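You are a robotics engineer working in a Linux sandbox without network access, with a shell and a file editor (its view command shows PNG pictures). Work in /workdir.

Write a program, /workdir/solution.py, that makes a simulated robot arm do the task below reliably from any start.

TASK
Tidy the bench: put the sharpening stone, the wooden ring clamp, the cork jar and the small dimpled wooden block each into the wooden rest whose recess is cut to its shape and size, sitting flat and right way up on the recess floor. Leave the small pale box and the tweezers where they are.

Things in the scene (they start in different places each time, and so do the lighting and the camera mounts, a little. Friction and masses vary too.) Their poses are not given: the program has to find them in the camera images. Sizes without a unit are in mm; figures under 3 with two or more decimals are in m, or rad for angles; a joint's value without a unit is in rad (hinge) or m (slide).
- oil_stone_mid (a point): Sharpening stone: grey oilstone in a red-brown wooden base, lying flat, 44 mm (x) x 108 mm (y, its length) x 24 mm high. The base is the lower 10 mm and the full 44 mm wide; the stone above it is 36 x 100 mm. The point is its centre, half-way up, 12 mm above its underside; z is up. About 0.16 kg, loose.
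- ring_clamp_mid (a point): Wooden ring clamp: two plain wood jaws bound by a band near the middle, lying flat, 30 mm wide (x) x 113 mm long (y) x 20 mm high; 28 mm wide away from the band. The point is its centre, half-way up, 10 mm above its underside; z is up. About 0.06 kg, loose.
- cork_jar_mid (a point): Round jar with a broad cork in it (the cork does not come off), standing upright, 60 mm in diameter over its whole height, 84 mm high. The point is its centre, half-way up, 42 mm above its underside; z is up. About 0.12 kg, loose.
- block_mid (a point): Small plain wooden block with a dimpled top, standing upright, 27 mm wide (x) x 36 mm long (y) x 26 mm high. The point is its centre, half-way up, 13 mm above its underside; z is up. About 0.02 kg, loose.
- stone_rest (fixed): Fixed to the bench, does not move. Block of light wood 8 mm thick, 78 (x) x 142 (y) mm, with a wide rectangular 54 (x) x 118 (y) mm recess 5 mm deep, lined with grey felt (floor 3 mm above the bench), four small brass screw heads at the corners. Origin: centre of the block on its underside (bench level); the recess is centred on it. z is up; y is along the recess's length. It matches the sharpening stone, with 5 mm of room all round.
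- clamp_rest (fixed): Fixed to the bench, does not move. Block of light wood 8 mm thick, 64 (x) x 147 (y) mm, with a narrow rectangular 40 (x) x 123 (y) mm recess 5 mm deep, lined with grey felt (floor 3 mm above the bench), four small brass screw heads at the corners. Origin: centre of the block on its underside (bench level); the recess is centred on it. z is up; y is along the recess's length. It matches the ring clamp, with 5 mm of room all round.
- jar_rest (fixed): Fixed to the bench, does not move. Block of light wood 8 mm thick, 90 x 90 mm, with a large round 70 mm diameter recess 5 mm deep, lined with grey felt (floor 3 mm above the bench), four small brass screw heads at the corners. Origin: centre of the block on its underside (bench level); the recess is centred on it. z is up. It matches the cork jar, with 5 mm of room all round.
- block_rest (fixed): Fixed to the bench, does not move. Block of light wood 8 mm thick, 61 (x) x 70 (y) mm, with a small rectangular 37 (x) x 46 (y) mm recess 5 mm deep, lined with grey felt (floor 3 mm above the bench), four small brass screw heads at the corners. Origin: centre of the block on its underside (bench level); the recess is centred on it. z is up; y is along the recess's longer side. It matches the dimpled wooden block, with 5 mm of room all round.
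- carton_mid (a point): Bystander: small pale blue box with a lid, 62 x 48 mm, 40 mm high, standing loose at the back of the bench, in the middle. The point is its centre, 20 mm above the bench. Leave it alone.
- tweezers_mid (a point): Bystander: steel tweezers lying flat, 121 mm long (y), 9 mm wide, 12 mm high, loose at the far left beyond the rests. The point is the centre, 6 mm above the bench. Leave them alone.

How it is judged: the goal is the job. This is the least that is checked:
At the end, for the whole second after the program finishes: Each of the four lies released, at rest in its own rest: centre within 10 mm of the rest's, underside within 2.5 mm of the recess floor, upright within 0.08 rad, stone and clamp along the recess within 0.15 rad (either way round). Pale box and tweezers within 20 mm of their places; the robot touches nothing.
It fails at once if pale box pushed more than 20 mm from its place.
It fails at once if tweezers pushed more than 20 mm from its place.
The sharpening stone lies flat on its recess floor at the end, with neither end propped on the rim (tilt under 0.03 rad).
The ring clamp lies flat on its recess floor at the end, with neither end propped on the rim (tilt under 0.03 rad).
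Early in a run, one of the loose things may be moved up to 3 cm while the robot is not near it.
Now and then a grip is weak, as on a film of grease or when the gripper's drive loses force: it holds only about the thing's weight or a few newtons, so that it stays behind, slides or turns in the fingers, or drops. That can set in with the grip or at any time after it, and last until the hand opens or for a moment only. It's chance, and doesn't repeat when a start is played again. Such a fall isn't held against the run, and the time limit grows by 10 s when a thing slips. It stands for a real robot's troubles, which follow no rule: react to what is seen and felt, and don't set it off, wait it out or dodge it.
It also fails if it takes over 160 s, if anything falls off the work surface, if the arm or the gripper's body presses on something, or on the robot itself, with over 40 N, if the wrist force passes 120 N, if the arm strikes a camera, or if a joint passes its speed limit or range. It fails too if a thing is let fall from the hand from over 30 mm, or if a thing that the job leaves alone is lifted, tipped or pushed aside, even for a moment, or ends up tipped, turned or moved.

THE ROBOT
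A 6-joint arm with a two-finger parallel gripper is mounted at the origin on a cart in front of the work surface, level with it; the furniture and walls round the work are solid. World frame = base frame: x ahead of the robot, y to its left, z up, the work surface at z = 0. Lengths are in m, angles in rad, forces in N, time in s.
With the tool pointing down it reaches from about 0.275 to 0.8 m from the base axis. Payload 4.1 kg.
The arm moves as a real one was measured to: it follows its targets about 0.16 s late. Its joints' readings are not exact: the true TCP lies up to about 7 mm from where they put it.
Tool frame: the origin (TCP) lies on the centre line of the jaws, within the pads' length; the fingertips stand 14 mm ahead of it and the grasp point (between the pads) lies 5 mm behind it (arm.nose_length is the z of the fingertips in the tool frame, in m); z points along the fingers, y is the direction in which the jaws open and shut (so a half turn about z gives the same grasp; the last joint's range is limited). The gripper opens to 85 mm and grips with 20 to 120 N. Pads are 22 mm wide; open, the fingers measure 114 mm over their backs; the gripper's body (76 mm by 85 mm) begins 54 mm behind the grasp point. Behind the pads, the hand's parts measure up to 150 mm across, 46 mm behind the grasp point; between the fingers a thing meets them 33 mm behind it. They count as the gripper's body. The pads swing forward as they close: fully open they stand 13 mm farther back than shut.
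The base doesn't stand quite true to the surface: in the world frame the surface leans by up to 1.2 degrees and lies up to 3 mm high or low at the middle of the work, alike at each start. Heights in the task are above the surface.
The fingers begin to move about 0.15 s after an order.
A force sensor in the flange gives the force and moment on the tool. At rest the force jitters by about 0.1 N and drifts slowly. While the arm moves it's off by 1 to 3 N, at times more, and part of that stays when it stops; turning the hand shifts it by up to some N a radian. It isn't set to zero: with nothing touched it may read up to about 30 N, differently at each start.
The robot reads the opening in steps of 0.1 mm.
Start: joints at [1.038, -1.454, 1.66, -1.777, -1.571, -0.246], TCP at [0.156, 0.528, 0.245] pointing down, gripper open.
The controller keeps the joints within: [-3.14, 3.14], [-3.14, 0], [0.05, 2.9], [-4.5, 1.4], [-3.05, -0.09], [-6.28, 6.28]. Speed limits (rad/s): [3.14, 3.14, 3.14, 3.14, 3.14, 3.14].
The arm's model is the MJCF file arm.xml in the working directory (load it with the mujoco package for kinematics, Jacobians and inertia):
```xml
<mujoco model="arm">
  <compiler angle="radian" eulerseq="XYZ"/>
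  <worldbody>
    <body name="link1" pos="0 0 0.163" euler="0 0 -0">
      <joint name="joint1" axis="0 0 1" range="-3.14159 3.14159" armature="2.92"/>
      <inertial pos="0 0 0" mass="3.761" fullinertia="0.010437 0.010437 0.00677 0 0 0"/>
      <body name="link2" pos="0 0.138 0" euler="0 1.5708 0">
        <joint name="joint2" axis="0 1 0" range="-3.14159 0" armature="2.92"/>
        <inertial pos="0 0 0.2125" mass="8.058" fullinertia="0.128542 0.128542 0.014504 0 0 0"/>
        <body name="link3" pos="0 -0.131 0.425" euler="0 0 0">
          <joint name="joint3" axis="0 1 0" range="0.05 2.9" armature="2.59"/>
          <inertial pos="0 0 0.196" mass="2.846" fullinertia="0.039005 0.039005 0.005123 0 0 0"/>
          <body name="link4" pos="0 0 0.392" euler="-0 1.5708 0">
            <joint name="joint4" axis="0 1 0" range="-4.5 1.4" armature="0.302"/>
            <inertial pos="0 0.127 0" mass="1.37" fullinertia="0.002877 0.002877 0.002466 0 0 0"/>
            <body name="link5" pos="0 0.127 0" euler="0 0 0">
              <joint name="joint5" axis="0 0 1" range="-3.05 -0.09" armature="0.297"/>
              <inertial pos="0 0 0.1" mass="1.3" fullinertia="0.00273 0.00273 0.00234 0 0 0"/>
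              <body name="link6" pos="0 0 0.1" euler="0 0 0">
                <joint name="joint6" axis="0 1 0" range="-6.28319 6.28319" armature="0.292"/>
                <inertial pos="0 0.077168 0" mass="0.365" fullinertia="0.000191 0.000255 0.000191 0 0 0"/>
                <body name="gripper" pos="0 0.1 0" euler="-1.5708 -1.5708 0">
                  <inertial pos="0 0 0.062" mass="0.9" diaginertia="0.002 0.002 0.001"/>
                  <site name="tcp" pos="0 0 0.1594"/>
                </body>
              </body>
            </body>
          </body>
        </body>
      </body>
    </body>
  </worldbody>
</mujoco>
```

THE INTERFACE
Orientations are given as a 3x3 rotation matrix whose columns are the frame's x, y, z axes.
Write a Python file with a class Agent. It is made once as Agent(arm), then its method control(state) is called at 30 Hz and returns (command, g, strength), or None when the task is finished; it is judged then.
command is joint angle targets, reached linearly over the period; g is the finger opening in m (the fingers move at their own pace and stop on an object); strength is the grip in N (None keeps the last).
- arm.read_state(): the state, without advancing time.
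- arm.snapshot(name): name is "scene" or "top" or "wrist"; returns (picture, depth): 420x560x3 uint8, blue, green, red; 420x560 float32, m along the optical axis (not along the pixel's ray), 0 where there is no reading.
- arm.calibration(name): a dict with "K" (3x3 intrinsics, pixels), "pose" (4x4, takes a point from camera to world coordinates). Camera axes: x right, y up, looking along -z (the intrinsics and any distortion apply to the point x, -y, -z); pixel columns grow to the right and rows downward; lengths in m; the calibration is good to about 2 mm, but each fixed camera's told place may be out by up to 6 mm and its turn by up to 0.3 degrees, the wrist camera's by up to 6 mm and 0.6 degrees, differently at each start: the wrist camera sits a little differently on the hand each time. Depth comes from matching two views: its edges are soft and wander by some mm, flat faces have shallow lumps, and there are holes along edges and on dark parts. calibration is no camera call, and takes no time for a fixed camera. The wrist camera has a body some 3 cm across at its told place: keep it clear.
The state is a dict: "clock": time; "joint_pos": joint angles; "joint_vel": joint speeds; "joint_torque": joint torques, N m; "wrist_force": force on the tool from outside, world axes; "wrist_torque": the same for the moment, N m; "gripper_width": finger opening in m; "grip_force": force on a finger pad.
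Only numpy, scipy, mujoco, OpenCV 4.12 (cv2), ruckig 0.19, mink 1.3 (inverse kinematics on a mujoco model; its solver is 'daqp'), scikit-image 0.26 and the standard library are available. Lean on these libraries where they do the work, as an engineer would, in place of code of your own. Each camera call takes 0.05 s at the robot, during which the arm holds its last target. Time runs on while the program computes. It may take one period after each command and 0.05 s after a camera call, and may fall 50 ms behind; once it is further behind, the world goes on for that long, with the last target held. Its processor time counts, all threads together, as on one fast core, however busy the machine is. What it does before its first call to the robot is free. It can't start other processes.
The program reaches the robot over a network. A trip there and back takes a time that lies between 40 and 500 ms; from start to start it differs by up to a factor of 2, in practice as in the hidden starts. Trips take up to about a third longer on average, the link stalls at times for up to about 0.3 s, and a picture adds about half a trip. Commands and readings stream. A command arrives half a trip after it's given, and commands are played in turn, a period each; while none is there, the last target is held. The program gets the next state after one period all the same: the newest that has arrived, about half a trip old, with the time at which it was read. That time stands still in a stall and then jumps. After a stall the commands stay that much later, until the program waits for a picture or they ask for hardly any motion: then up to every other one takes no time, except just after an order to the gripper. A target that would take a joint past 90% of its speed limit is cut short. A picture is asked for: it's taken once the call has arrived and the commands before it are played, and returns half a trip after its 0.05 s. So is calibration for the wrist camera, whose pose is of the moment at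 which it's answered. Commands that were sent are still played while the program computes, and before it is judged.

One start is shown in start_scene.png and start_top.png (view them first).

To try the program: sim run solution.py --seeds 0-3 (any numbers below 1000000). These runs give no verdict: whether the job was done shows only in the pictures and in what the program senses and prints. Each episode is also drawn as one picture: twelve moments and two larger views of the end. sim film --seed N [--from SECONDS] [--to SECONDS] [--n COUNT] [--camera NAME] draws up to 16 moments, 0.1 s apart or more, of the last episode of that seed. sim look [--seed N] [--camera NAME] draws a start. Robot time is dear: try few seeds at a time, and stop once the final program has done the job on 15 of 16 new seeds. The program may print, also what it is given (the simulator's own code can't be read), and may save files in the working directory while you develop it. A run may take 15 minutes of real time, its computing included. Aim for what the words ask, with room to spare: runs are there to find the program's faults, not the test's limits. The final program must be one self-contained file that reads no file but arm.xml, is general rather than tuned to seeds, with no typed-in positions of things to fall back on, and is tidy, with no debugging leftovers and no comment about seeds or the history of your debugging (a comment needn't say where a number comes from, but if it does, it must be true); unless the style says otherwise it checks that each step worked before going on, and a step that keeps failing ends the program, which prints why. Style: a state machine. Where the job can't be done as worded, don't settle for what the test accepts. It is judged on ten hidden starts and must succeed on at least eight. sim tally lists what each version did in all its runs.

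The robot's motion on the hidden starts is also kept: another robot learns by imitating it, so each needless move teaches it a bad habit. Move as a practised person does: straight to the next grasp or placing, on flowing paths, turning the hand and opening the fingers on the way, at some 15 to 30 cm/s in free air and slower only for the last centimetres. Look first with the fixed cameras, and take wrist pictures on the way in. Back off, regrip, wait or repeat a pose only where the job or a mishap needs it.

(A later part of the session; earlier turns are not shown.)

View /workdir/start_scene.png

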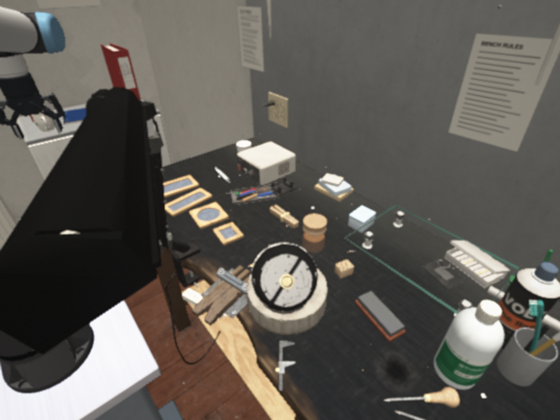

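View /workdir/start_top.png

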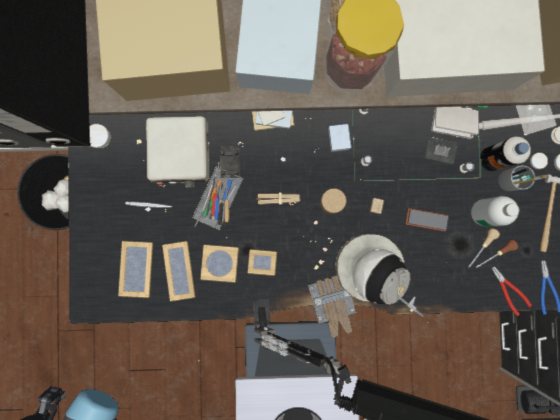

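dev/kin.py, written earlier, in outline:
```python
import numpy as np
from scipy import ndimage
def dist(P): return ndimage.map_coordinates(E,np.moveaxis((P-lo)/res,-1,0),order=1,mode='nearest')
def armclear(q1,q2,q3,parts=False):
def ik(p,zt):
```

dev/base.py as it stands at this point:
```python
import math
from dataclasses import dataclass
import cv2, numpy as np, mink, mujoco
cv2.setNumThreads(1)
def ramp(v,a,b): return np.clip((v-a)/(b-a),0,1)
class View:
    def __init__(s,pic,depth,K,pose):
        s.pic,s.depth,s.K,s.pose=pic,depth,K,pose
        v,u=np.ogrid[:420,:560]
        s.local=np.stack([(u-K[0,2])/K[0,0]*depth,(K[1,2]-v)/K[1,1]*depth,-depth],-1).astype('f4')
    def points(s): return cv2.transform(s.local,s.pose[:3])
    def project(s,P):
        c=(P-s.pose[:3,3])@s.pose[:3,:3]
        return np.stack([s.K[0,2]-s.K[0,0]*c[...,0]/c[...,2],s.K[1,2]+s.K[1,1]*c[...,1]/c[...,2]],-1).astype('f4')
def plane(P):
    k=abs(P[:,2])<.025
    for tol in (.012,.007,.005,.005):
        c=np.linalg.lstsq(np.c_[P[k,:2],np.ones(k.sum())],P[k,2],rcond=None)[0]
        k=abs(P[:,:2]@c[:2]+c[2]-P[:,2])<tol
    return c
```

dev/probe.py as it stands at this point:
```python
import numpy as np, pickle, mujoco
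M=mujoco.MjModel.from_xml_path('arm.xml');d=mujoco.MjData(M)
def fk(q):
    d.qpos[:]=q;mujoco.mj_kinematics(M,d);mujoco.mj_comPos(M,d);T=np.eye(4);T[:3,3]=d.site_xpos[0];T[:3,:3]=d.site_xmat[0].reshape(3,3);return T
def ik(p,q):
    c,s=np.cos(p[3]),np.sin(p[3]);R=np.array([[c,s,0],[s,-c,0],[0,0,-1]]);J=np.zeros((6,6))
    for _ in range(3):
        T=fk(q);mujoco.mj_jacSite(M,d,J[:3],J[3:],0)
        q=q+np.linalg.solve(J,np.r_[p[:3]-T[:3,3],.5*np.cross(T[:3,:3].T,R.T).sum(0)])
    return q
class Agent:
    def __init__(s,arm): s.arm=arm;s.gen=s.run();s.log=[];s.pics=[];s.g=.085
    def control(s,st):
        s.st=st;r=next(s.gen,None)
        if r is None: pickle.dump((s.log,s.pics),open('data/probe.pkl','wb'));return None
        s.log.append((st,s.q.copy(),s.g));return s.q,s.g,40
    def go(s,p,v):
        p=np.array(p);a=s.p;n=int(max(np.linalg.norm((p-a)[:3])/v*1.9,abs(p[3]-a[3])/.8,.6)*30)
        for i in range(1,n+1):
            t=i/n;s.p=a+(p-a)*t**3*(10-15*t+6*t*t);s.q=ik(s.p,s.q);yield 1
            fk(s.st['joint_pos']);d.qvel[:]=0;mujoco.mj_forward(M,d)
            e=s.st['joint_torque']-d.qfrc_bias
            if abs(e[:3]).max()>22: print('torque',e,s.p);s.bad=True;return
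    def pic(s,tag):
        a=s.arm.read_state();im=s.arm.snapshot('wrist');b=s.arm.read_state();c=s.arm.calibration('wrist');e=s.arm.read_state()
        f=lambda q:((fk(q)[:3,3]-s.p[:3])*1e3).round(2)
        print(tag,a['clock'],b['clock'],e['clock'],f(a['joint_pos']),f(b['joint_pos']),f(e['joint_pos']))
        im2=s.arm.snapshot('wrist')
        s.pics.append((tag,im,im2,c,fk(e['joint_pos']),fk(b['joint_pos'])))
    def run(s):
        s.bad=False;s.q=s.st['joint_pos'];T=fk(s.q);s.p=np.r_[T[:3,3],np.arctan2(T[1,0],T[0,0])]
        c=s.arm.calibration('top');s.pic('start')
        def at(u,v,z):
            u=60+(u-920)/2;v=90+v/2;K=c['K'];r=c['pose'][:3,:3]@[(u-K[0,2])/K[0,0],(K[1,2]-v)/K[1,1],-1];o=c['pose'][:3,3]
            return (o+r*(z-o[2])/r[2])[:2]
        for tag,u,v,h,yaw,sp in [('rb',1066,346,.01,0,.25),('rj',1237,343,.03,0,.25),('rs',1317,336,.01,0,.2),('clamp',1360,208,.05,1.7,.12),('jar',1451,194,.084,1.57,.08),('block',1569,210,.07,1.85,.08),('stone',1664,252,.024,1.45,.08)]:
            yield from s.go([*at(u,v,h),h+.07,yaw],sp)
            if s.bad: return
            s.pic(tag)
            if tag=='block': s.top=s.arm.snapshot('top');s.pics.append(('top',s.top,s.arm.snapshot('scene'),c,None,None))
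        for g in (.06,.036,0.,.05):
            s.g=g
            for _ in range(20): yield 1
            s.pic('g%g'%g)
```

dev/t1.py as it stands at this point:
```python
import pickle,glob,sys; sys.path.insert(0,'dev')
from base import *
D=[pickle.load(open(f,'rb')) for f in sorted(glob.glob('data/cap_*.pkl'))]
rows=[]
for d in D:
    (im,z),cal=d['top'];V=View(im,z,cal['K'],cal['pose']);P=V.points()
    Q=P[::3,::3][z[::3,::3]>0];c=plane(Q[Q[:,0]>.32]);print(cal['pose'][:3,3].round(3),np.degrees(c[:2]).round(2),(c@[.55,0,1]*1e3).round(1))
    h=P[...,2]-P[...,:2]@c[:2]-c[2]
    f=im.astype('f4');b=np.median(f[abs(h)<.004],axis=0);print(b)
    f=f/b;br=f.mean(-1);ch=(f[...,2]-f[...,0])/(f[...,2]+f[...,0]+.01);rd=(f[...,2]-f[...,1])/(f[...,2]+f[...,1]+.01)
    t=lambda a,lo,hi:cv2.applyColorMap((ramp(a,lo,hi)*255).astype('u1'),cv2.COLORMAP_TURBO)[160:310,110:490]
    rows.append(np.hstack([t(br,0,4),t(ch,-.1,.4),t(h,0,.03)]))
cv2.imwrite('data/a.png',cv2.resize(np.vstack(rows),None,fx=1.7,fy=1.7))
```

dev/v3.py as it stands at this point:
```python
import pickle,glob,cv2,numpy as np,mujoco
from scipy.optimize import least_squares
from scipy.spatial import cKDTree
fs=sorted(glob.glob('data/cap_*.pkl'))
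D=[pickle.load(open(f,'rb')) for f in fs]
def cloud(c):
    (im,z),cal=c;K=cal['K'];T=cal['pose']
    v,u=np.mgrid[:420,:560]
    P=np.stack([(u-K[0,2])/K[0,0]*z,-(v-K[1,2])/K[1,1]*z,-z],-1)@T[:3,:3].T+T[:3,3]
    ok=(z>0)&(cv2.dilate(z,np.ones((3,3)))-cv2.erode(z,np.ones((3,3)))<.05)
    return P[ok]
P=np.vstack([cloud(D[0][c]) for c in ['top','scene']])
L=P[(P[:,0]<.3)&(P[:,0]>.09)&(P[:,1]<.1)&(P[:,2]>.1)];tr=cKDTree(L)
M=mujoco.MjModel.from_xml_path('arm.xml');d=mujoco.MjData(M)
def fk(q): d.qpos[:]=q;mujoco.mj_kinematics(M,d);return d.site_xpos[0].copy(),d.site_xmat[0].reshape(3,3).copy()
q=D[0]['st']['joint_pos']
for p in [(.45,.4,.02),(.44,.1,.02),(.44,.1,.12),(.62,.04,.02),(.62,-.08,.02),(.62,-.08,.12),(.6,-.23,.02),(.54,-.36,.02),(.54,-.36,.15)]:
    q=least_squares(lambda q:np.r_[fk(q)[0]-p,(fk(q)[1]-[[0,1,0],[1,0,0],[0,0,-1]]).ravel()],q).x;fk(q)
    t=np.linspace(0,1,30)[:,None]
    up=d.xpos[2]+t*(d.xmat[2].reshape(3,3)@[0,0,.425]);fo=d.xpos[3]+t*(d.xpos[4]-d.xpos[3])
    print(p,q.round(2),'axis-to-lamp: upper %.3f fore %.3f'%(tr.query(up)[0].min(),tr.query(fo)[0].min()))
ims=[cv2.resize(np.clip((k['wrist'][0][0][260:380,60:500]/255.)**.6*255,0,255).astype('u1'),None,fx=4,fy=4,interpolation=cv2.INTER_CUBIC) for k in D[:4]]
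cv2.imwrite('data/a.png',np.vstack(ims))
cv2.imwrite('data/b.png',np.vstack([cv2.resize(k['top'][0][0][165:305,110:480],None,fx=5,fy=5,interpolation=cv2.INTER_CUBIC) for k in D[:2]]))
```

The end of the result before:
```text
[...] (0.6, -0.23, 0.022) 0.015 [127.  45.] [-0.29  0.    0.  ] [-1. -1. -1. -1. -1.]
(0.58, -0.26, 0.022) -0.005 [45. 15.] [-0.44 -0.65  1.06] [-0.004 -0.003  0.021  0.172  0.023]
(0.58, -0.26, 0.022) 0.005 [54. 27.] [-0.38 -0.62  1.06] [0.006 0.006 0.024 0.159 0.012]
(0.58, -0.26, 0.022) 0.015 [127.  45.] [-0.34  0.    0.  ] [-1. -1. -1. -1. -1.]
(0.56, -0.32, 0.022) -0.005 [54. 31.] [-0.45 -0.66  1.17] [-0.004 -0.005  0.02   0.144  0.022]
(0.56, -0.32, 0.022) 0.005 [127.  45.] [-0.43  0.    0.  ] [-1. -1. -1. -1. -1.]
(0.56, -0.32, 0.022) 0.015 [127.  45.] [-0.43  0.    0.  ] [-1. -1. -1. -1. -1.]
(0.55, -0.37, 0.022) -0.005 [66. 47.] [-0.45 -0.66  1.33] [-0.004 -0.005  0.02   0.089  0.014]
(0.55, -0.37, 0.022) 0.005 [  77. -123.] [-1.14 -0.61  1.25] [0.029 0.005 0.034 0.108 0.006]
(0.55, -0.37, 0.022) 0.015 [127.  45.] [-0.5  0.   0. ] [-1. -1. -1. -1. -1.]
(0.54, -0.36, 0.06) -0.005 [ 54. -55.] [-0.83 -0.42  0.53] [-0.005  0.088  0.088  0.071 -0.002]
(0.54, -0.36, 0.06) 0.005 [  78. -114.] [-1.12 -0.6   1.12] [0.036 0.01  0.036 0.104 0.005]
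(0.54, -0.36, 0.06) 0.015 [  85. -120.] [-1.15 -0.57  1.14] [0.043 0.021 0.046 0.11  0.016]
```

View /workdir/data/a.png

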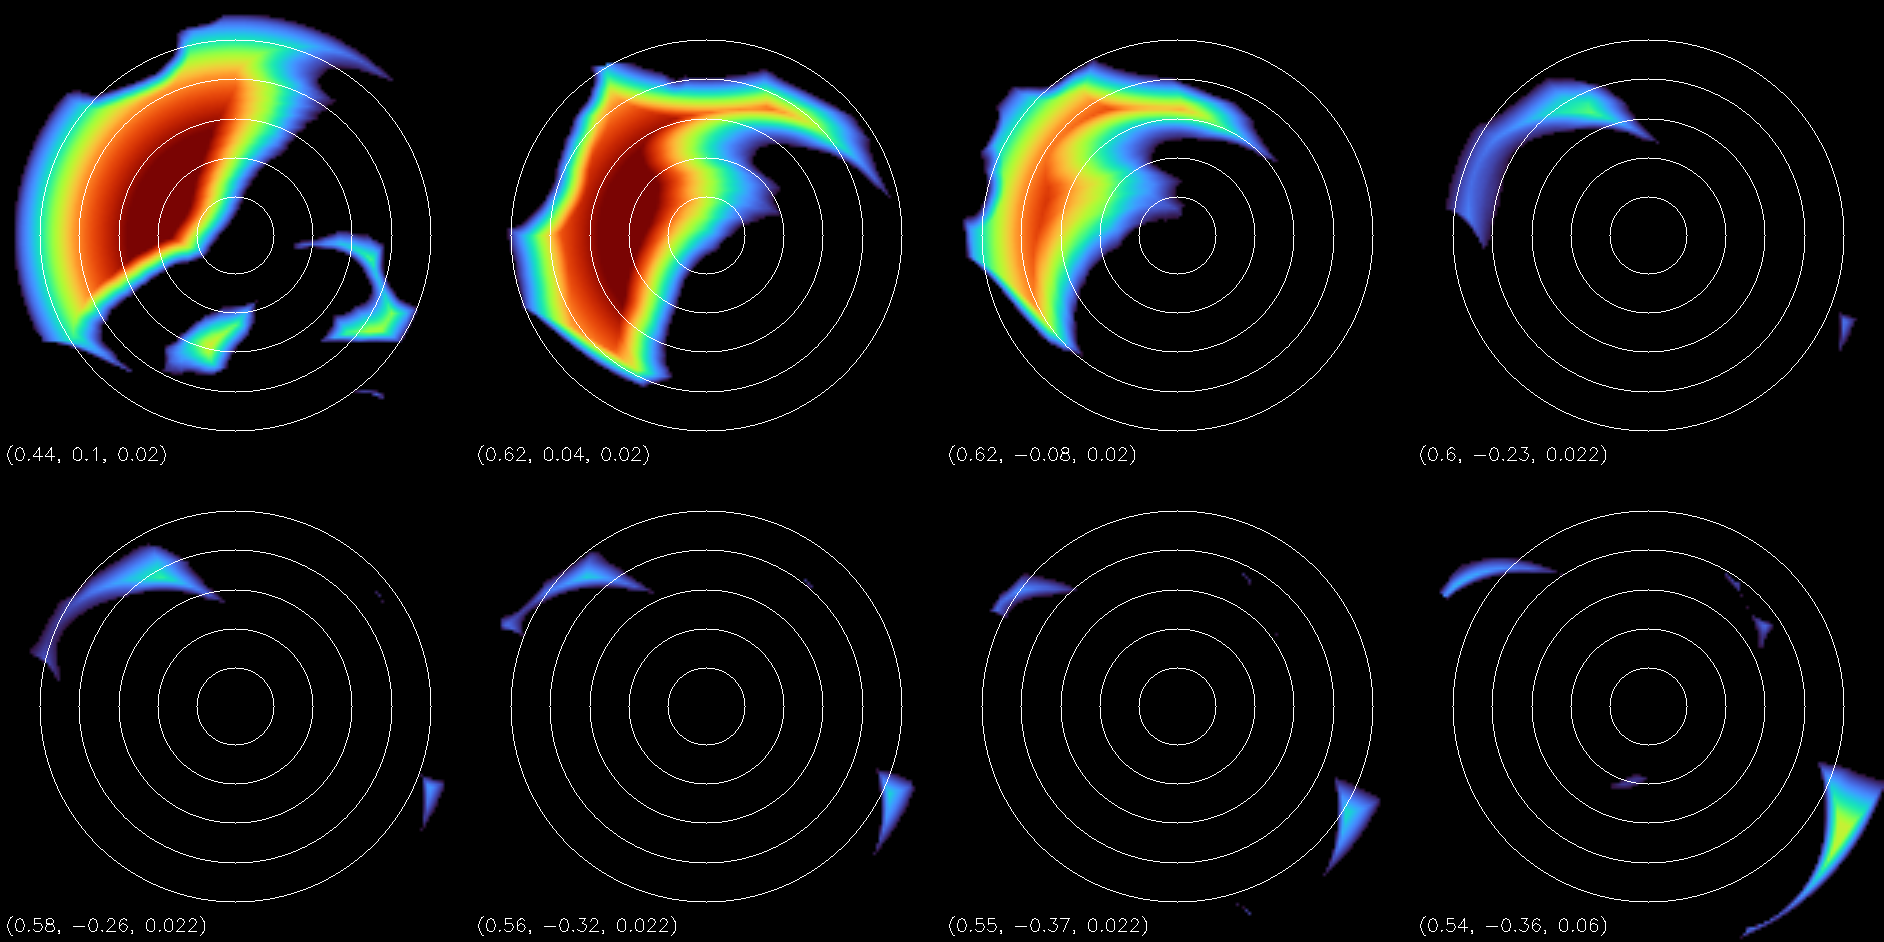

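```bash
cd /workdir; cat > dev/s3.py <<'E'
import sys,warnings; sys.path.insert(0,'dev');warnings.simplefilter('ignore')
from kin import *
for q2 in [-.45,-.52,-.56,-.6,-.63,-.66,-.69,-.72,-.78,-.85,-.92,-1.]:
    q1=np.arange(0.1,-.6,-.002);c=armclear(q1,q1*0+q2,q1*0+.45-q2,True)
    o=[]
    for m in (.01,0.004,-.006):
        k=np.argmax(c.min(0)<m);o+=[round(q1[k],3),c[:,k].argmin()]
    print(q2,*o)
E
python dev/s3.py
python - <<'E'
s=open('/workdir/dev/probe.py').read()
i=s.index("        c=s.arm.calibration('top')")
s=s[:i]+'''        def jgo(q,v=.5):
            a=s.q.copy();q=np.array(q);n=int(max(abs(q-a).max()/v*1.9,.5)*30)
            for i in range(1,n+1):
                t=i/n;s.q=a+(q-a)*t**3*(10-15*t+6*t*t);yield 1
        def ext():
            fk(s.st['joint_pos']);d.qvel[:]=0;mujoco.mj_forward(M,d);return (s.st['joint_torque']-d.qfrc_bias)[:3]
        W=[-2.2,-2.9,0]
        yield from jgo([.6,-1.2,1.5,*W],1.)
        first=True
        for q2,q1 in LIST:
            if first: yield from jgo([0,q2,.45-q2,*W],.6);first=False
            else: yield from jgo([max(q1,s.q[0])+.03,q2,.45-q2,*W],.2)
            yield from jgo([q1,q2,.45-q2,*W],.25)
            for _ in range(15): yield 1
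            hist=[]
            for i in range(420):
                s.q=s.q-[.007/30,0,0,0,0,0];yield 1
                hist.append(ext())
                if i>18 and abs(np.mean(hist[-2:],0)-np.mean(hist[8:16],0)).max()>.7: break
            qc=s.st['joint_pos'].copy();b=np.mean(hist[8:16],0);pk=[]
            g=jgo(s.q+[.03,0,0,0,0,0],.2)
            for _ in g:
                pk.append(ext()-b);yield 1
            pk=np.array(pk);print('q2',q2,'n',i,'q1 %.4f'%qc[0],'peak',pk[abs(pk).max(1).argmax()].round(1))
            if q2==-.63: s.pics.append(('top',s.arm.snapshot('top'),s.arm.snapshot('scene'),s.arm.calibration('top'),s.arm.calibration('scene'),s.arm.read_state()))
'''
open('/workdir/dev/probe3.py','w').write(s)
E
cd /workdir; python - <<'E'
import sys;sys.path.insert(0,'dev')
from probe import *
for q in ([0,-.52,.97,-2.2,-2.9,0],[-.45,-.66,1.11,-2.2,-2.9,0],[-.2,-.92,1.37,-2.2,-2.9,0],[.6,-1.2,1.5,-2.2,-2.9,0]): print(fk(np.array(q))[:3,2:].T.round(2),d.xpos[4:].round(2).tolist())
E
```

```text
-0.45 -0.254 0 -0.284 0 -0.352 0
-0.52 -0.324 0 -0.35 0 -0.392 0
-0.56 -0.342 0 -0.364 0 -0.402 0
-0.6 -0.21 1 -0.382 0 -0.422 0
-0.63 -0.16 1 -0.208 1 -0.436 0
-0.66 -0.138 1 -0.172 1 -0.35 1
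-0.69 -0.124 1 -0.16 1 -0.232 1
-0.72 -0.118 1 -0.148 1 -0.214 1
-0.78 -0.124 1 -0.152 1 -0.21 1
-0.85 -0.164 1 -0.196 1 -0.248 1
-0.92 -0.18 1 -0.216 1 -0.276 1
-1.0 -0.228 1 -0.27 1 -0.352 2
[[ 0.04 -0.97 -0.24]
 [ 0.83 -0.12  0.16]] [[0.72, 0.01, 0.2], [0.72, 0.13, 0.2], [0.82, 0.13, 0.22], [0.82, 0.04, 0.2]]
[[-0.38 -0.89 -0.24]
 [ 0.67 -0.45  0.21]] [[0.62, -0.29, 0.25], [0.68, -0.18, 0.25], [0.77, -0.22, 0.27], [0.73, -0.31, 0.25]]
[[-0.15 -0.96 -0.24]
 [ 0.68 -0.26  0.29]] [[0.6, -0.11, 0.33], [0.62, 0.01, 0.33], [0.72, -0.01, 0.35], [0.71, -0.11, 0.32]]
[[ 0.61 -0.76 -0.23]
 [ 0.6   0.27  0.42]] [[0.43, 0.3, 0.44], [0.36, 0.41, 0.44], [0.44, 0.46, 0.48], [0.5, 0.39, 0.45]]
```

```bash
cd /workdir; python - <<'E'
s=open('/workdir/dev/probe3.py').read()
i=s.index("        W=[-2.2")
s=s[:i]+'''        W=[-2.2,-.4,0]
        Q=lambda a,b:[a,b,.45-b,*W]
        yield from jgo([.6,-1.2,1.5,*W],1.)
        for via,q1,q2,u in [([(-.1,-.92)],-.225,-.92,(-1,0)),([(-.1,-.85)],-.165,-.75,(-1,0)),([(-.08,-.7),(-.1,-.54)],-.355,-.52,(-1,0)),([],-.375,-.58,(-1,0)),([],-.39,-.62,(-1,0)),([],-.39,-.63,(0,-1)),([],-.3,-.61,(0,-1))]:
            for v in via: yield from jgo(Q(*v),.5)
            yield from jgo(Q(q1,q2),.25)
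            for _ in range(15): yield 1
            hist=[];u=np.r_[u,-u[1],0,0,0]
            for i in range(480):
                s.q=s.q+u*.007/30;yield 1
                hist.append(ext())
                if i>22 and abs(np.mean(hist[-2:],0)-np.mean(hist[14:20],0)).max()>.8: break
            qc=s.st['joint_pos'].copy();b=np.mean(hist[14:20],0);pk=[]
            for _ in jgo(s.q-u*.035,.2):
                pk.append(ext()-b);yield 1
            pk=np.array(pk);print('n',i,'contact',qc[:2].round(4),'last',(np.array(hist[-4:])-b).round(1).tolist(),'peak',pk[abs(pk).max(1).argmax()].round(1))
            if q2==-.62:
                for _ in range(10): yield 1
                s.pics.append(('top',s.arm.snapshot('top'),s.arm.snapshot('scene'),s.arm.calibration('top'),s.arm.calibration('scene'),s.arm.read_state()))
'''
open('/workdir/dev/probe3.py','w').write(s)
E
sim run dev/probe3.py --seeds 1
```

```text
seed 1: stopped at 5.69 s: the arm or the gripper's body pressed on something with over 40 N (arm forearm on work_lamp_c8) (5.69 s)
  peaks (forces smoothed over 0.04 s; joint_speed as a share of its limit): {'wrist_N': 1.81, 'joint_speed': 0.31}
seed 1 drawn, picture: /workdir/pics/film_9_1.png
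1 run
```

```bash
cd /workdir; sim film --seed 1 --from 5.59 --to 5.69 --n 2 --camera top;  sim film --seed 1 --from 5.59 --to 5.69 --n 2 --camera scene; python -c "
import cv2,numpy as np,glob,os
f=sorted(glob.glob('pics/part*'),key=os.path.getmtime)[-2:]
a,b=[cv2.imread(k) for k in f];print(a.shape)
w=a.shape[1]//2
cv2.imwrite('data/a.png',np.hstack([cv2.resize(a[200:450,w+200:w+450],None,fx=3.6,fy=3.6,interpolation=cv2.INTER_CUBIC),cv2.resize((255*(b[0:250,w:w+250]/255)**.6).astype('u1'),None,fx=3.6,fy=3.6,interpolation=cv2.INTER_CUBIC)]))"
```

View /workdir/data/a.png

```text
picture: /workdir/pics/part_3_1.png
picture: /workdir/pics/part_4_1.png
(450, 1200, 3)
```

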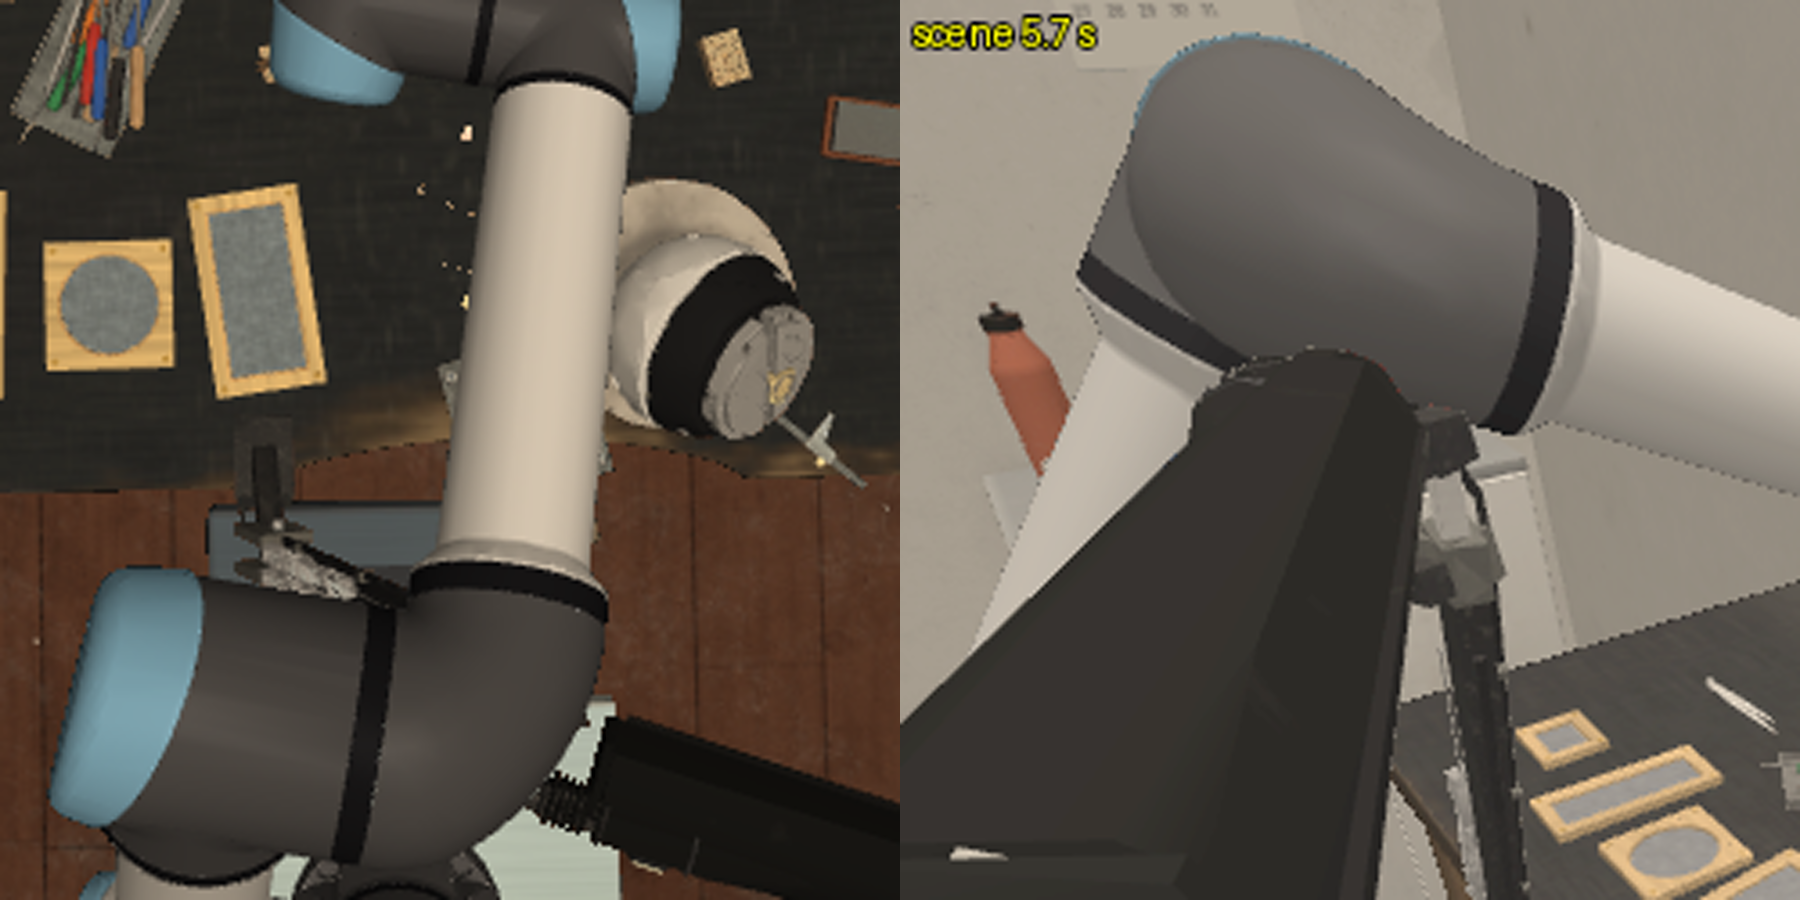

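```bash
cd /workdir; python - <<'E'
s=open('/workdir/dev/probe3.py').read()
i=s.index("        W=[-2.2")
s=s[:i]+'''        W=[-2.2,-.4,0]
        Q=lambda a,b:[a,b,.45-b,*W]
        def touch(q1,q2,u,N=600):
            yield from jgo(Q(q1,q2),.25)
            for _ in range(15): yield 1
            hist=[];u=np.r_[u,-u[1],0,0,0]
            for i in range(N):
                s.q=s.q+u*.007/30;yield 1
                hist.append(ext())
                if i>22 and abs(np.mean(hist[-2:],0)-np.mean(hist[14:20],0)).max()>.8: break
            qc=s.st['joint_pos'].copy();b=np.mean(hist[14:20],0);pk=[]
            for _ in jgo(s.q-u*.025,.2):
                pk.append(ext()-b);yield 1
            pk=np.array(pk);print(s.st['clock'],'n',i,'contact',qc[:2].round(4),'last',(np.array(hist[-4:])-b).round(1).tolist(),'peak',pk[abs(pk).max(1).argmax()].round(1))
            return qc[:2]
        yield from jgo([.6,-1.2,1.5,*W],1.)
        yield from jgo(Q(0,-.7),.6)
        yield from jgo(Q(-.05,-.48),.5)
        a=yield from touch(-.25,-.5,(0,-1))
        b=yield from touch(-.27,-.5,(-1,0),750)
        c=yield from touch(b[0]+.015,-.52,(0,-1),700)
        e=yield from touch(b[0]+.015,c[1]+.035,(-1,0))
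        f=yield from touch(e[0]+.005,c[1]+.03,(0,-1))
        g=yield from touch(e[0]+.005,f[1]+.008,(-1,0))
        for _ in range(10): yield 1
        s.pics.append(('top',s.arm.snapshot('top'),s.arm.snapshot('scene'),s.arm.calibration('top'),s.arm.calibration('scene'),s.arm.read_state()))
'''
open('/workdir/dev/probe3.py','w').write(s)
E
sim run dev/probe3.py --seeds 1
```

```text
seed 1: stopped at 6.37 s: the force at the wrist passed 120 N (6.37 s)
  peaks (forces smoothed over 0.04 s; joint_speed as a share of its limit): {'wrist_N': 122.2, 'joint_speed': 0.31}
seed 1 drawn, picture: /workdir/pics/film_10_1.png
1 run
```

```bash
cd /workdir; python - <<'E'
import sys;sys.path.insert(0,'dev')
from probe import *
from kin import dist
W=[-.3,-1.57,-1.57]
Q=lambda a,b:[a,b,.3-b,*W]
path=[[1.038,-1.454,1.66,-1.777,-1.571,-.246],[.5,-1.0,1.1,-.8,-1.57,-1.57],Q(.05,-.65),Q(-.05,-.48),Q(-.42,-.48),Q(-.45,-.66)]
for a,b in zip(path,path[1:]):
    m=[]
    for q in np.linspace(a,b,30):
        T=fk(q);P=np.array([*d.xpos[4:],T[:3,3],(T@[0,0,-.07,1])[:3],(T@[.068,0,-.128,1])[:3]]);m.append([dist(P).min(),P[:,2].min()])
    print(np.min(m,0).round(3),P.round(2).tolist())
s=open('dev/probe3.py').read()
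s=s.replace("W=[-2.2,-.4,0]","W=[-.3,-1.57,-1.57]").replace(".45-b",".3-b").replace("[.6,-1.2,1.5,*W]","[.5,-1.0,1.1,-.8,-1.57,-1.57]").replace("Q(0,-.7)","Q(.05,-.65)")
open('dev/probe3.py','w').write(s)
E
```

```text
[0.207 0.226] [[0.54, 0.3, 0.48], [0.48, 0.41, 0.48], [0.54, 0.45, 0.41], [0.47, 0.41, 0.34], [0.36, 0.35, 0.24], [0.41, 0.38, 0.28], [0.42, 0.46, 0.32]]
[0.13  0.204] [[0.71, 0.04, 0.3], [0.71, 0.17, 0.3], [0.71, 0.17, 0.2], [0.61, 0.16, 0.2], [0.45, 0.16, 0.2], [0.52, 0.16, 0.2], [0.57, 0.23, 0.2]]
[0.091 0.143] [[0.75, -0.03, 0.24], [0.76, 0.1, 0.24], [0.76, 0.1, 0.14], [0.66, 0.1, 0.14], [0.5, 0.11, 0.14], [0.57, 0.11, 0.14], [0.63, 0.17, 0.14]]
[0.091 0.143] [[0.69, -0.3, 0.24], [0.74, -0.18, 0.24], [0.74, -0.18, 0.14], [0.65, -0.14, 0.14], [0.5, -0.08, 0.14], [0.57, -0.11, 0.14], [0.65, -0.07, 0.14]]
[0.092 0.143] [[0.64, -0.3, 0.31], [0.7, -0.19, 0.31], [0.7, -0.19, 0.21], [0.61, -0.14, 0.21], [0.46, -0.08, 0.21], [0.53, -0.11, 0.21], [0.61, -0.07, 0.21]]
```

```bash
cd /workdir; sed -i 's/W=\[-.3,-1.57,-1.57\]/W=[-.3,-1.57,0]/; s/\[.5,-1.0,1.1,-.8,-1.57,-1.57\]/[.5,-1.0,1.1,-.8,-1.57,0]/' dev/probe3.py; python - <<'E'
import sys;sys.path.insert(0,'/workdir/dev')
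from probe import *
T=fk([0,-.5,.8,-.3,-1.57,0]);print(T[:3,3],T@[.068,0,-.128,1])
E
sim run dev/probe3.py --seeds 1
```

```text
[0.48806416 0.13420598 0.15091109] [0.61606362 0.13410477 0.08291015 1.        ]
seed 1: ran (85.8 s)
  peaks (forces smoothed over 0.04 s; joint_speed as a share of its limit): {'wrist_N': 1.35, 'joint_speed': 0.31}
  printed:
    26.4417 n 599 contact [-0.25   -0.6373] last [[0.0, -0.1, -0.0], [-0.0, 0.0, 0.0], [0.1, -0.0, 0.0], [-0.0, -0.0, -0.0]] peak [-0.1  1.7 -0.7]
    44.3333 n 480 contact [-0.3791 -0.5   ] last [[-0.2, 0.1, -0.1], [-0.3, 0.1, 0.0], [-0.6, 0.2, -0.1], [-1.0, 0.3, -0.0]] peak [-6.4  1.7 -0.1]
    63.1083 n 517 contact [-0.3641 -0.6382] last [[-0.1, -0.3, 0.0], [-0.1, -0.6, 0.0], [-0.1, -0.7, 0.0], [-0.1, -1.0, -0.0]] peak [-0.8 -4.1 -0. ]
    75.5 n 326 contact [-0.4372 -0.6032] last [[-0.2, 0.1, -0.0], [-0.4, 0.2, -0.1], [-0.8, 0.3, -0.1], [-1.2, 0.4, -0.1]] peak [-7.2  2.5  0. ]
    79.8417 n 84 contact [-0.4322 -0.6253] last [[-0.1, -0.2, 0.1], [-0.0, -0.5, 0.1], [0.0, -0.7, 0.0], [0.0, -1.0, 0.1]] peak [ 0.1 -4.6 -0.1]
    83.375 n 60 contact [-0.4437 -0.6174] last [[-0.3, 0.1, 0.0], [-0.5, 0.1, -0.0], [-0.7, 0.2, 0.0], [-1.0, 0.2, 0.0]] peak [-3.9  0.8 -0. ]
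seed 1 drawn, picture: /workdir/pics/film_11_1.png
1 run
```

```bash
cd /workdir; mkdir -p data/looks; for s in $(seq 10 49); do f=$(sim look --seed $s --camera top | sed 's/picture: //'); cp $f data/looks/$s.png; done; ls data/looks | wc -l
cat > dev/dist.py <<'E'
import pickle,glob,sys; sys.path.insert(0,'dev')
from base import *
D=[pickle.load(open(f,'rb')) for f in sorted(glob.glob('data/cap_*.pkl'))]
X,Y=np.mgrid[.86:.3:-.001,.6:-.65:-.001]
def ortho(d,z=.01):
    (im,dp),cal=d['top'];uv=View(im,dp,cal['K'],cal['pose']).project(np.stack([X,Y,X*0+z],-1));return cv2.remap(im,uv,None,1)
O=[ortho(d) for d in D];sift=cv2.SIFT_create(contrastThreshold=.02)
def reg(a,b,full):
    ka,da=sift.detectAndCompute(a,None);kb,db=sift.detectAndCompute(b,None)
    m=[x for x,y in cv2.BFMatcher().knnMatch(da,db,2) if x.distance<.8*y.distance]
    A=np.float32([ka[x.queryIdx].pt for x in m]);B=np.float32([kb[x.trainIdx].pt for x in m])
    return cv2.findHomography(A,B,cv2.RANSAC,2.5)[0] if full else np.vstack([cv2.estimateAffinePartial2D(A,B,ransacReprojThreshold=3)[0],[0,0,1]])
sh=[(reg(O[0],o,0)@[900,300,1])[:2]-[900,300] for o in O];print(np.round(sh,1));m=np.mean(sh,0)
ref=cv2.warpAffine(O[0],np.float32([[1,0,m[0]],[0,1,m[1]]]),O[0].shape[1::-1])
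W=[]
for f in sorted(glob.glob('data/looks/*.png')):
    im=cv2.imread(f);im=cv2.resize(im,None,fx=2.5,fy=2.5,interpolation=cv2.INTER_CUBIC)
    W.append(cv2.warpPerspective(im,reg(im,ref,1),ref.shape[1::-1]))
def grid(im):
    im=im.copy()
    for x in np.arange(.3,.86,.05): cv2.line(im,(0,round((.86-x)*1e3)),(2000,round((.86-x)*1e3)),(0,200,0));cv2.putText(im,'%.2f'%x,(0,round((.86-x)*1e3)),0,.4,(0,255,255))
    for y in np.arange(-.6,.6,.05): cv2.line(im,(round((.6-y)*1e3),0),(round((.6-y)*1e3),999),(0,200,0));cv2.putText(im,'%.2f'%y,(round((.6-y)*1e3),12),0,.4,(0,255,255))
    return im
cv2.imwrite('data/a.png',cv2.resize(np.vstack([grid(np.max(W,0)),grid(np.mean(W,0).astype('u1'))]),None,fx=1.5,fy=1.5))
T=[]
for w in W:
    w=w.copy()
    for L,c in ((-.08,(0,255,0)),(-.11,(0,0,255))):
        p=[(round((.6-(L-x*.403)/.915)*1e3),round((.86-x)*1e3)) for x in (.45,.7)];cv2.line(w,*p,c)
    T.append(w[200:390,790:1070])
cv2.imwrite('data/b.png',np.vstack([np.hstack(T[i:i+7]) for i in range(0,35,7)]))
E
python dev/dist.py
```

View /workdir/data/a.png

View /workdir/data/b.png

```text
40
[[  0.    0. ]
 [-15.    4.3]
 [ -6.8  -2. ]
 [ -8.3  -5. ]
 [-12.5   6. ]
 [ -7.8   1.1]]
```

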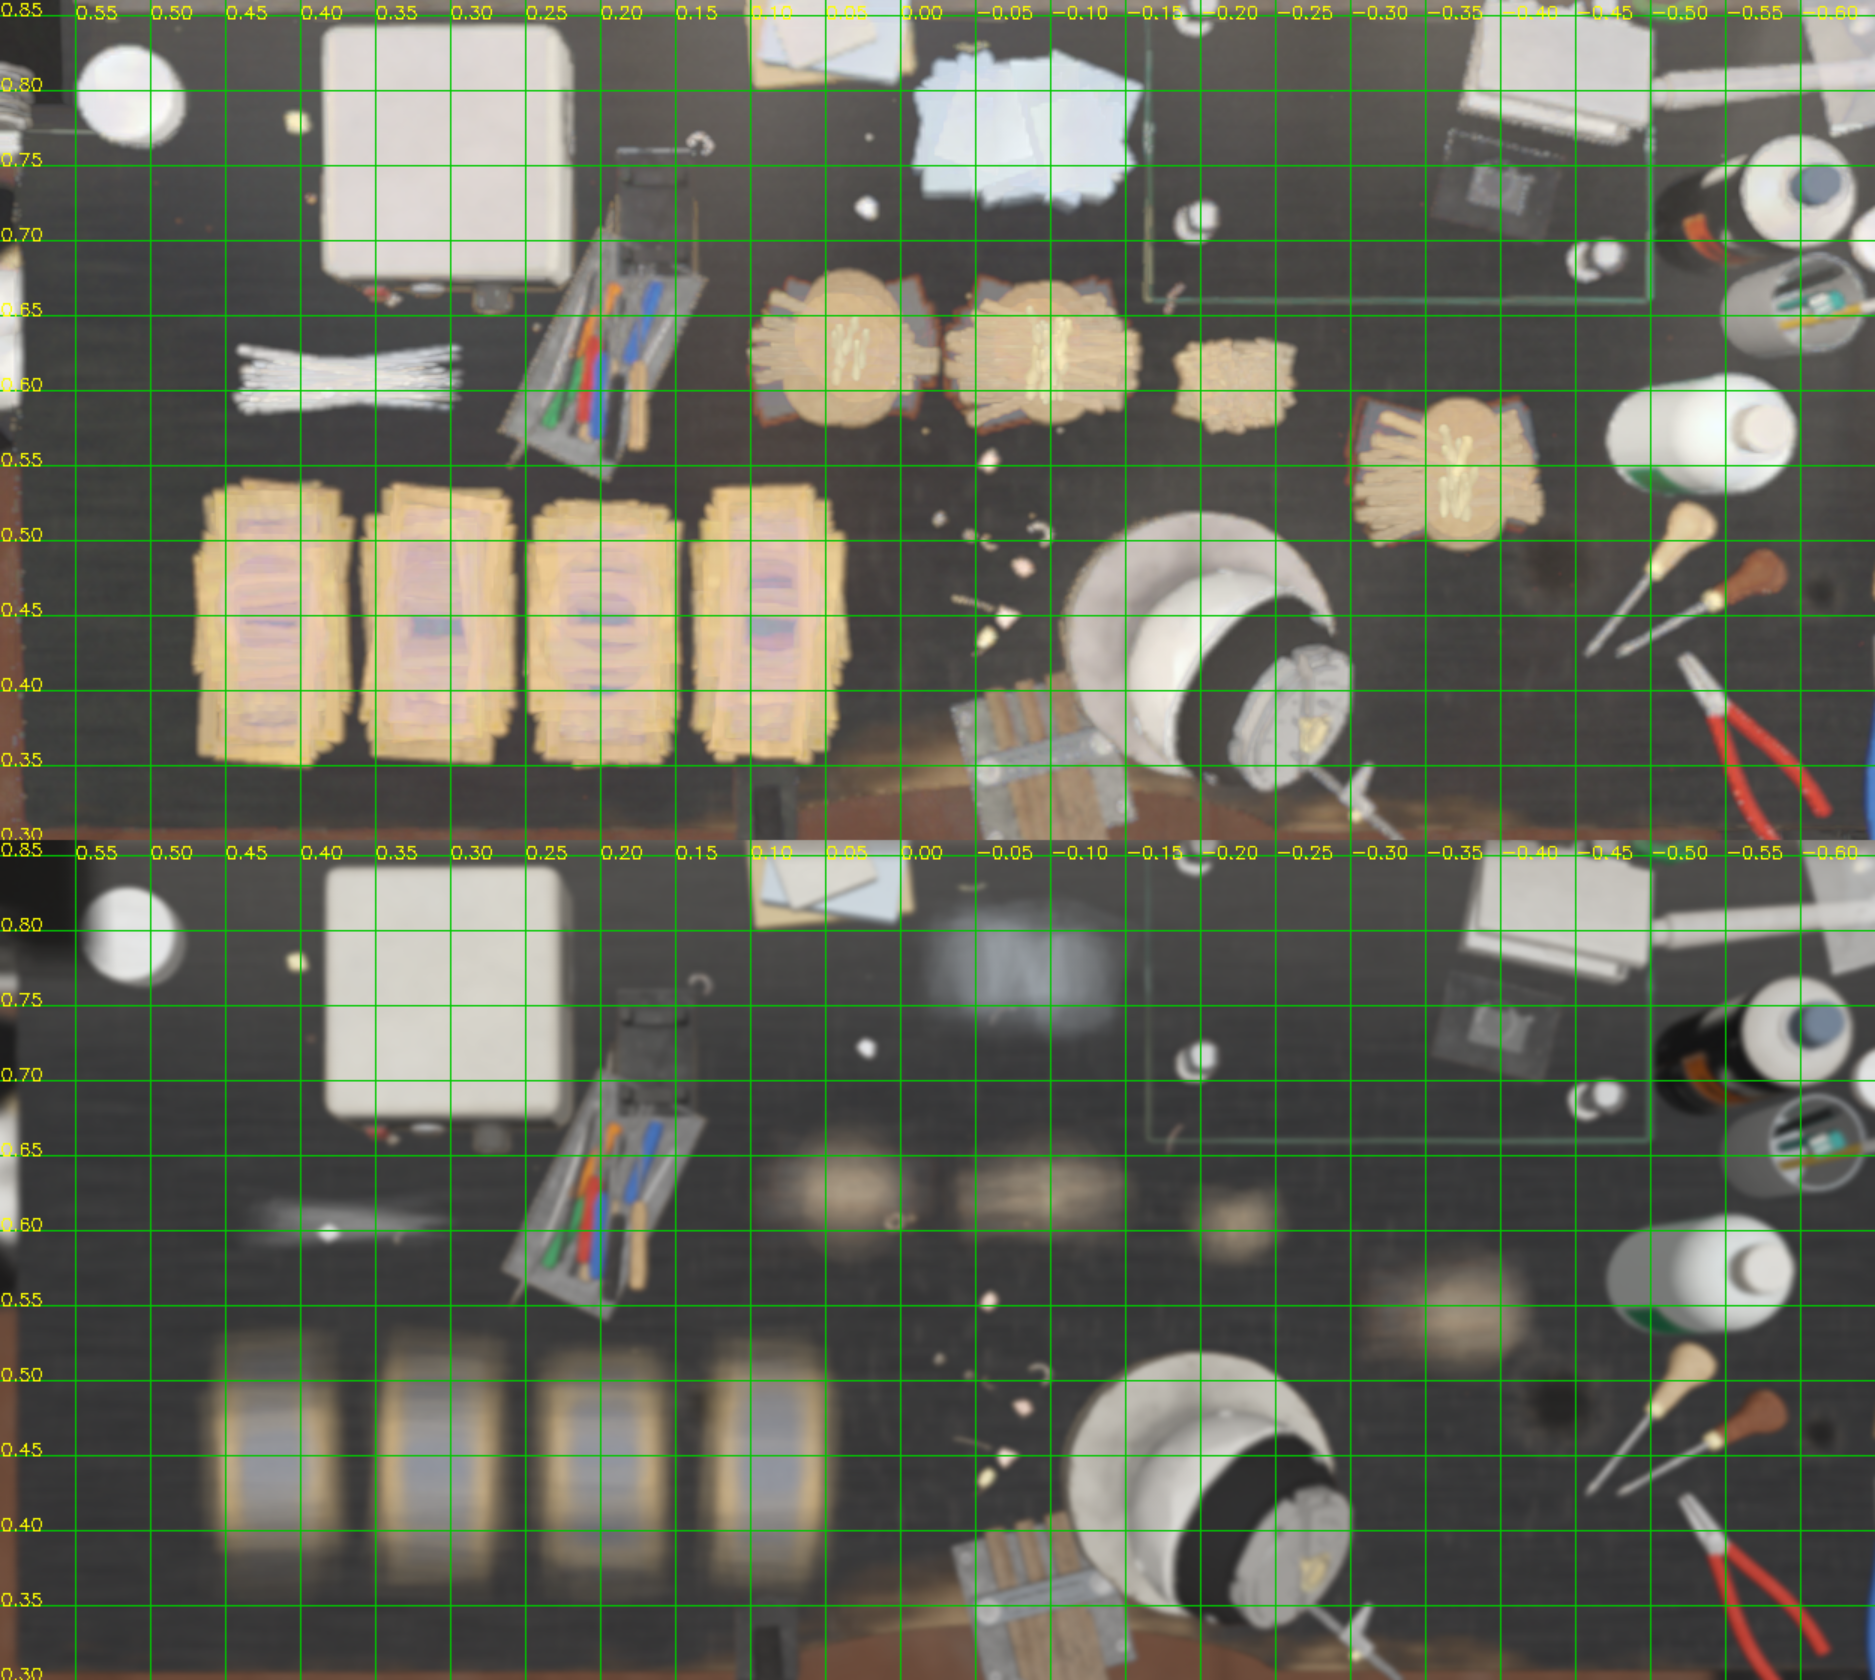

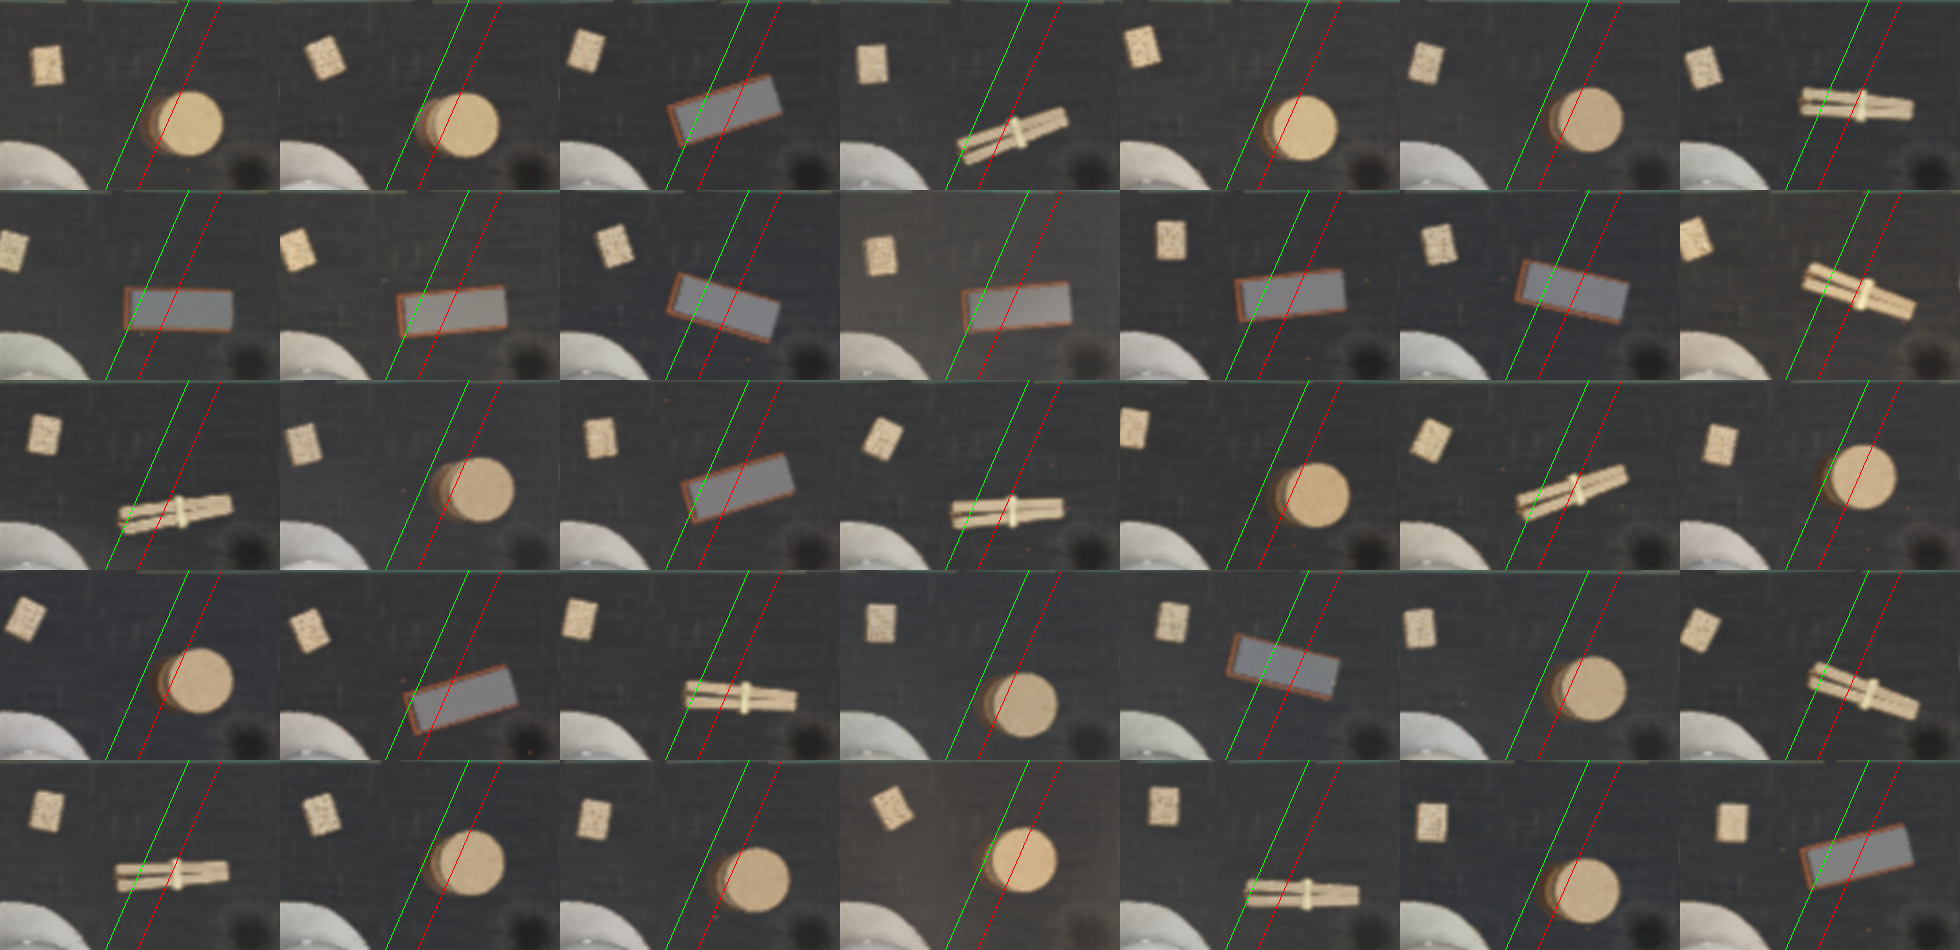

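```bash
cd /workdir; python - <<'E'
s=open('/workdir/dev/probe3.py').read()
i=s.index("        yield from jgo([.5,-1.0")
s=s[:i].replace("W=[-.3,-1.57,0]","W=[-.5,-1.57,3.14]")+'''        yield from jgo([.5,-1.0,1.1,-.8,-1.57,3.14],2.)
        yield from jgo(Q(-.05,-1.02),.6)
        a=yield from touch(-.165,-1.02,(-1,0))
        yield from jgo(Q(-.1,-.95),.4)
        a=yield from touch(-.135,-.9,(-1,0))
        yield from jgo(Q(-.08,-.85),.4)
        a=yield from touch(-.10,-.78,(-1,0))
        yield from jgo(Q(-.08,-.75),.4)
        a=yield from touch(-.12,-.69,(-1,0))
        yield from jgo(Q(-.1,-.6),.4)
        a=yield from touch(-.25,-.625,(0,-1))
        yield from jgo(Q(-.3,-.58),.4)
        yield from touch(-.405,-.6032,(-1,0))
        yield from jgo(Q(-.41,-.6),.4)
        yield from touch(-.364,-.605,(0,-1))
        for _ in range(10): yield 1
        s.pics.append(('top',s.arm.snapshot('top'),s.arm.snapshot('scene'),s.arm.calibration('top'),s.arm.calibration('scene'),s.arm.read_state()))
'''
open('/workdir/dev/probe4.py','w').write(s)
import sys;sys.path.insert(0,'dev')
from probe import *
from kin import dist
W=[-.5,-1.57,3.14]
Q=lambda a,b:[a,b,.3-b,*W]
path=[[1.038,-1.454,1.66,-1.777,-1.571,-.246],[.5,-1.0,1.1,-.8,-1.57,3.14],Q(-.05,-1.02),Q(-.3,-1.02),Q(-.1,-.6),Q(-.44,-.58)]
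for a,b in zip(path,path[1:]):
    m=[]
    for q in np.linspace(a,b,30):
        T=fk(q);P=np.array([*d.xpos[4:],T[:3,3],(T@[0,0,-.07,1])[:3],(T@[.068,0,-.128,1])[:3]]);m.append([dist(P).min(),P[:,2].min(),np.linalg.norm(P[-1]-d.xpos[5])])
    print(np.min(m,0).round(3),P.round(2).tolist())
E
```

```text
[0.207 0.226 0.135] [[0.54, 0.3, 0.48], [0.48, 0.41, 0.48], [0.54, 0.45, 0.41], [0.47, 0.41, 0.34], [0.36, 0.35, 0.24], [0.41, 0.38, 0.28], [0.41, 0.38, 0.37]]
[0.118 0.238 0.135] [[0.6, -0.02, 0.41], [0.6, 0.1, 0.41], [0.62, 0.1, 0.31], [0.52, 0.11, 0.29], [0.37, 0.12, 0.26], [0.44, 0.11, 0.27], [0.48, 0.11, 0.35]]
[0.102 0.26  0.135] [[0.57, -0.17, 0.41], [0.61, -0.05, 0.41], [0.63, -0.05, 0.31], [0.54, -0.03, 0.29], [0.39, 0.02, 0.26], [0.45, 0.0, 0.27], [0.49, -0.01, 0.35]]
[0.104 0.138 0.135] [[0.72, -0.07, 0.29], [0.74, 0.06, 0.29], [0.75, 0.06, 0.19], [0.66, 0.07, 0.17], [0.5, 0.08, 0.14], [0.57, 0.08, 0.15], [0.61, 0.07, 0.23]]
[0.082 0.131 0.135] [[0.66, -0.3, 0.28], [0.72, -0.19, 0.28], [0.74, -0.2, 0.18], [0.65, -0.16, 0.16], [0.51, -0.09, 0.13], [0.57, -0.12, 0.14], [0.61, -0.14, 0.22]]
```

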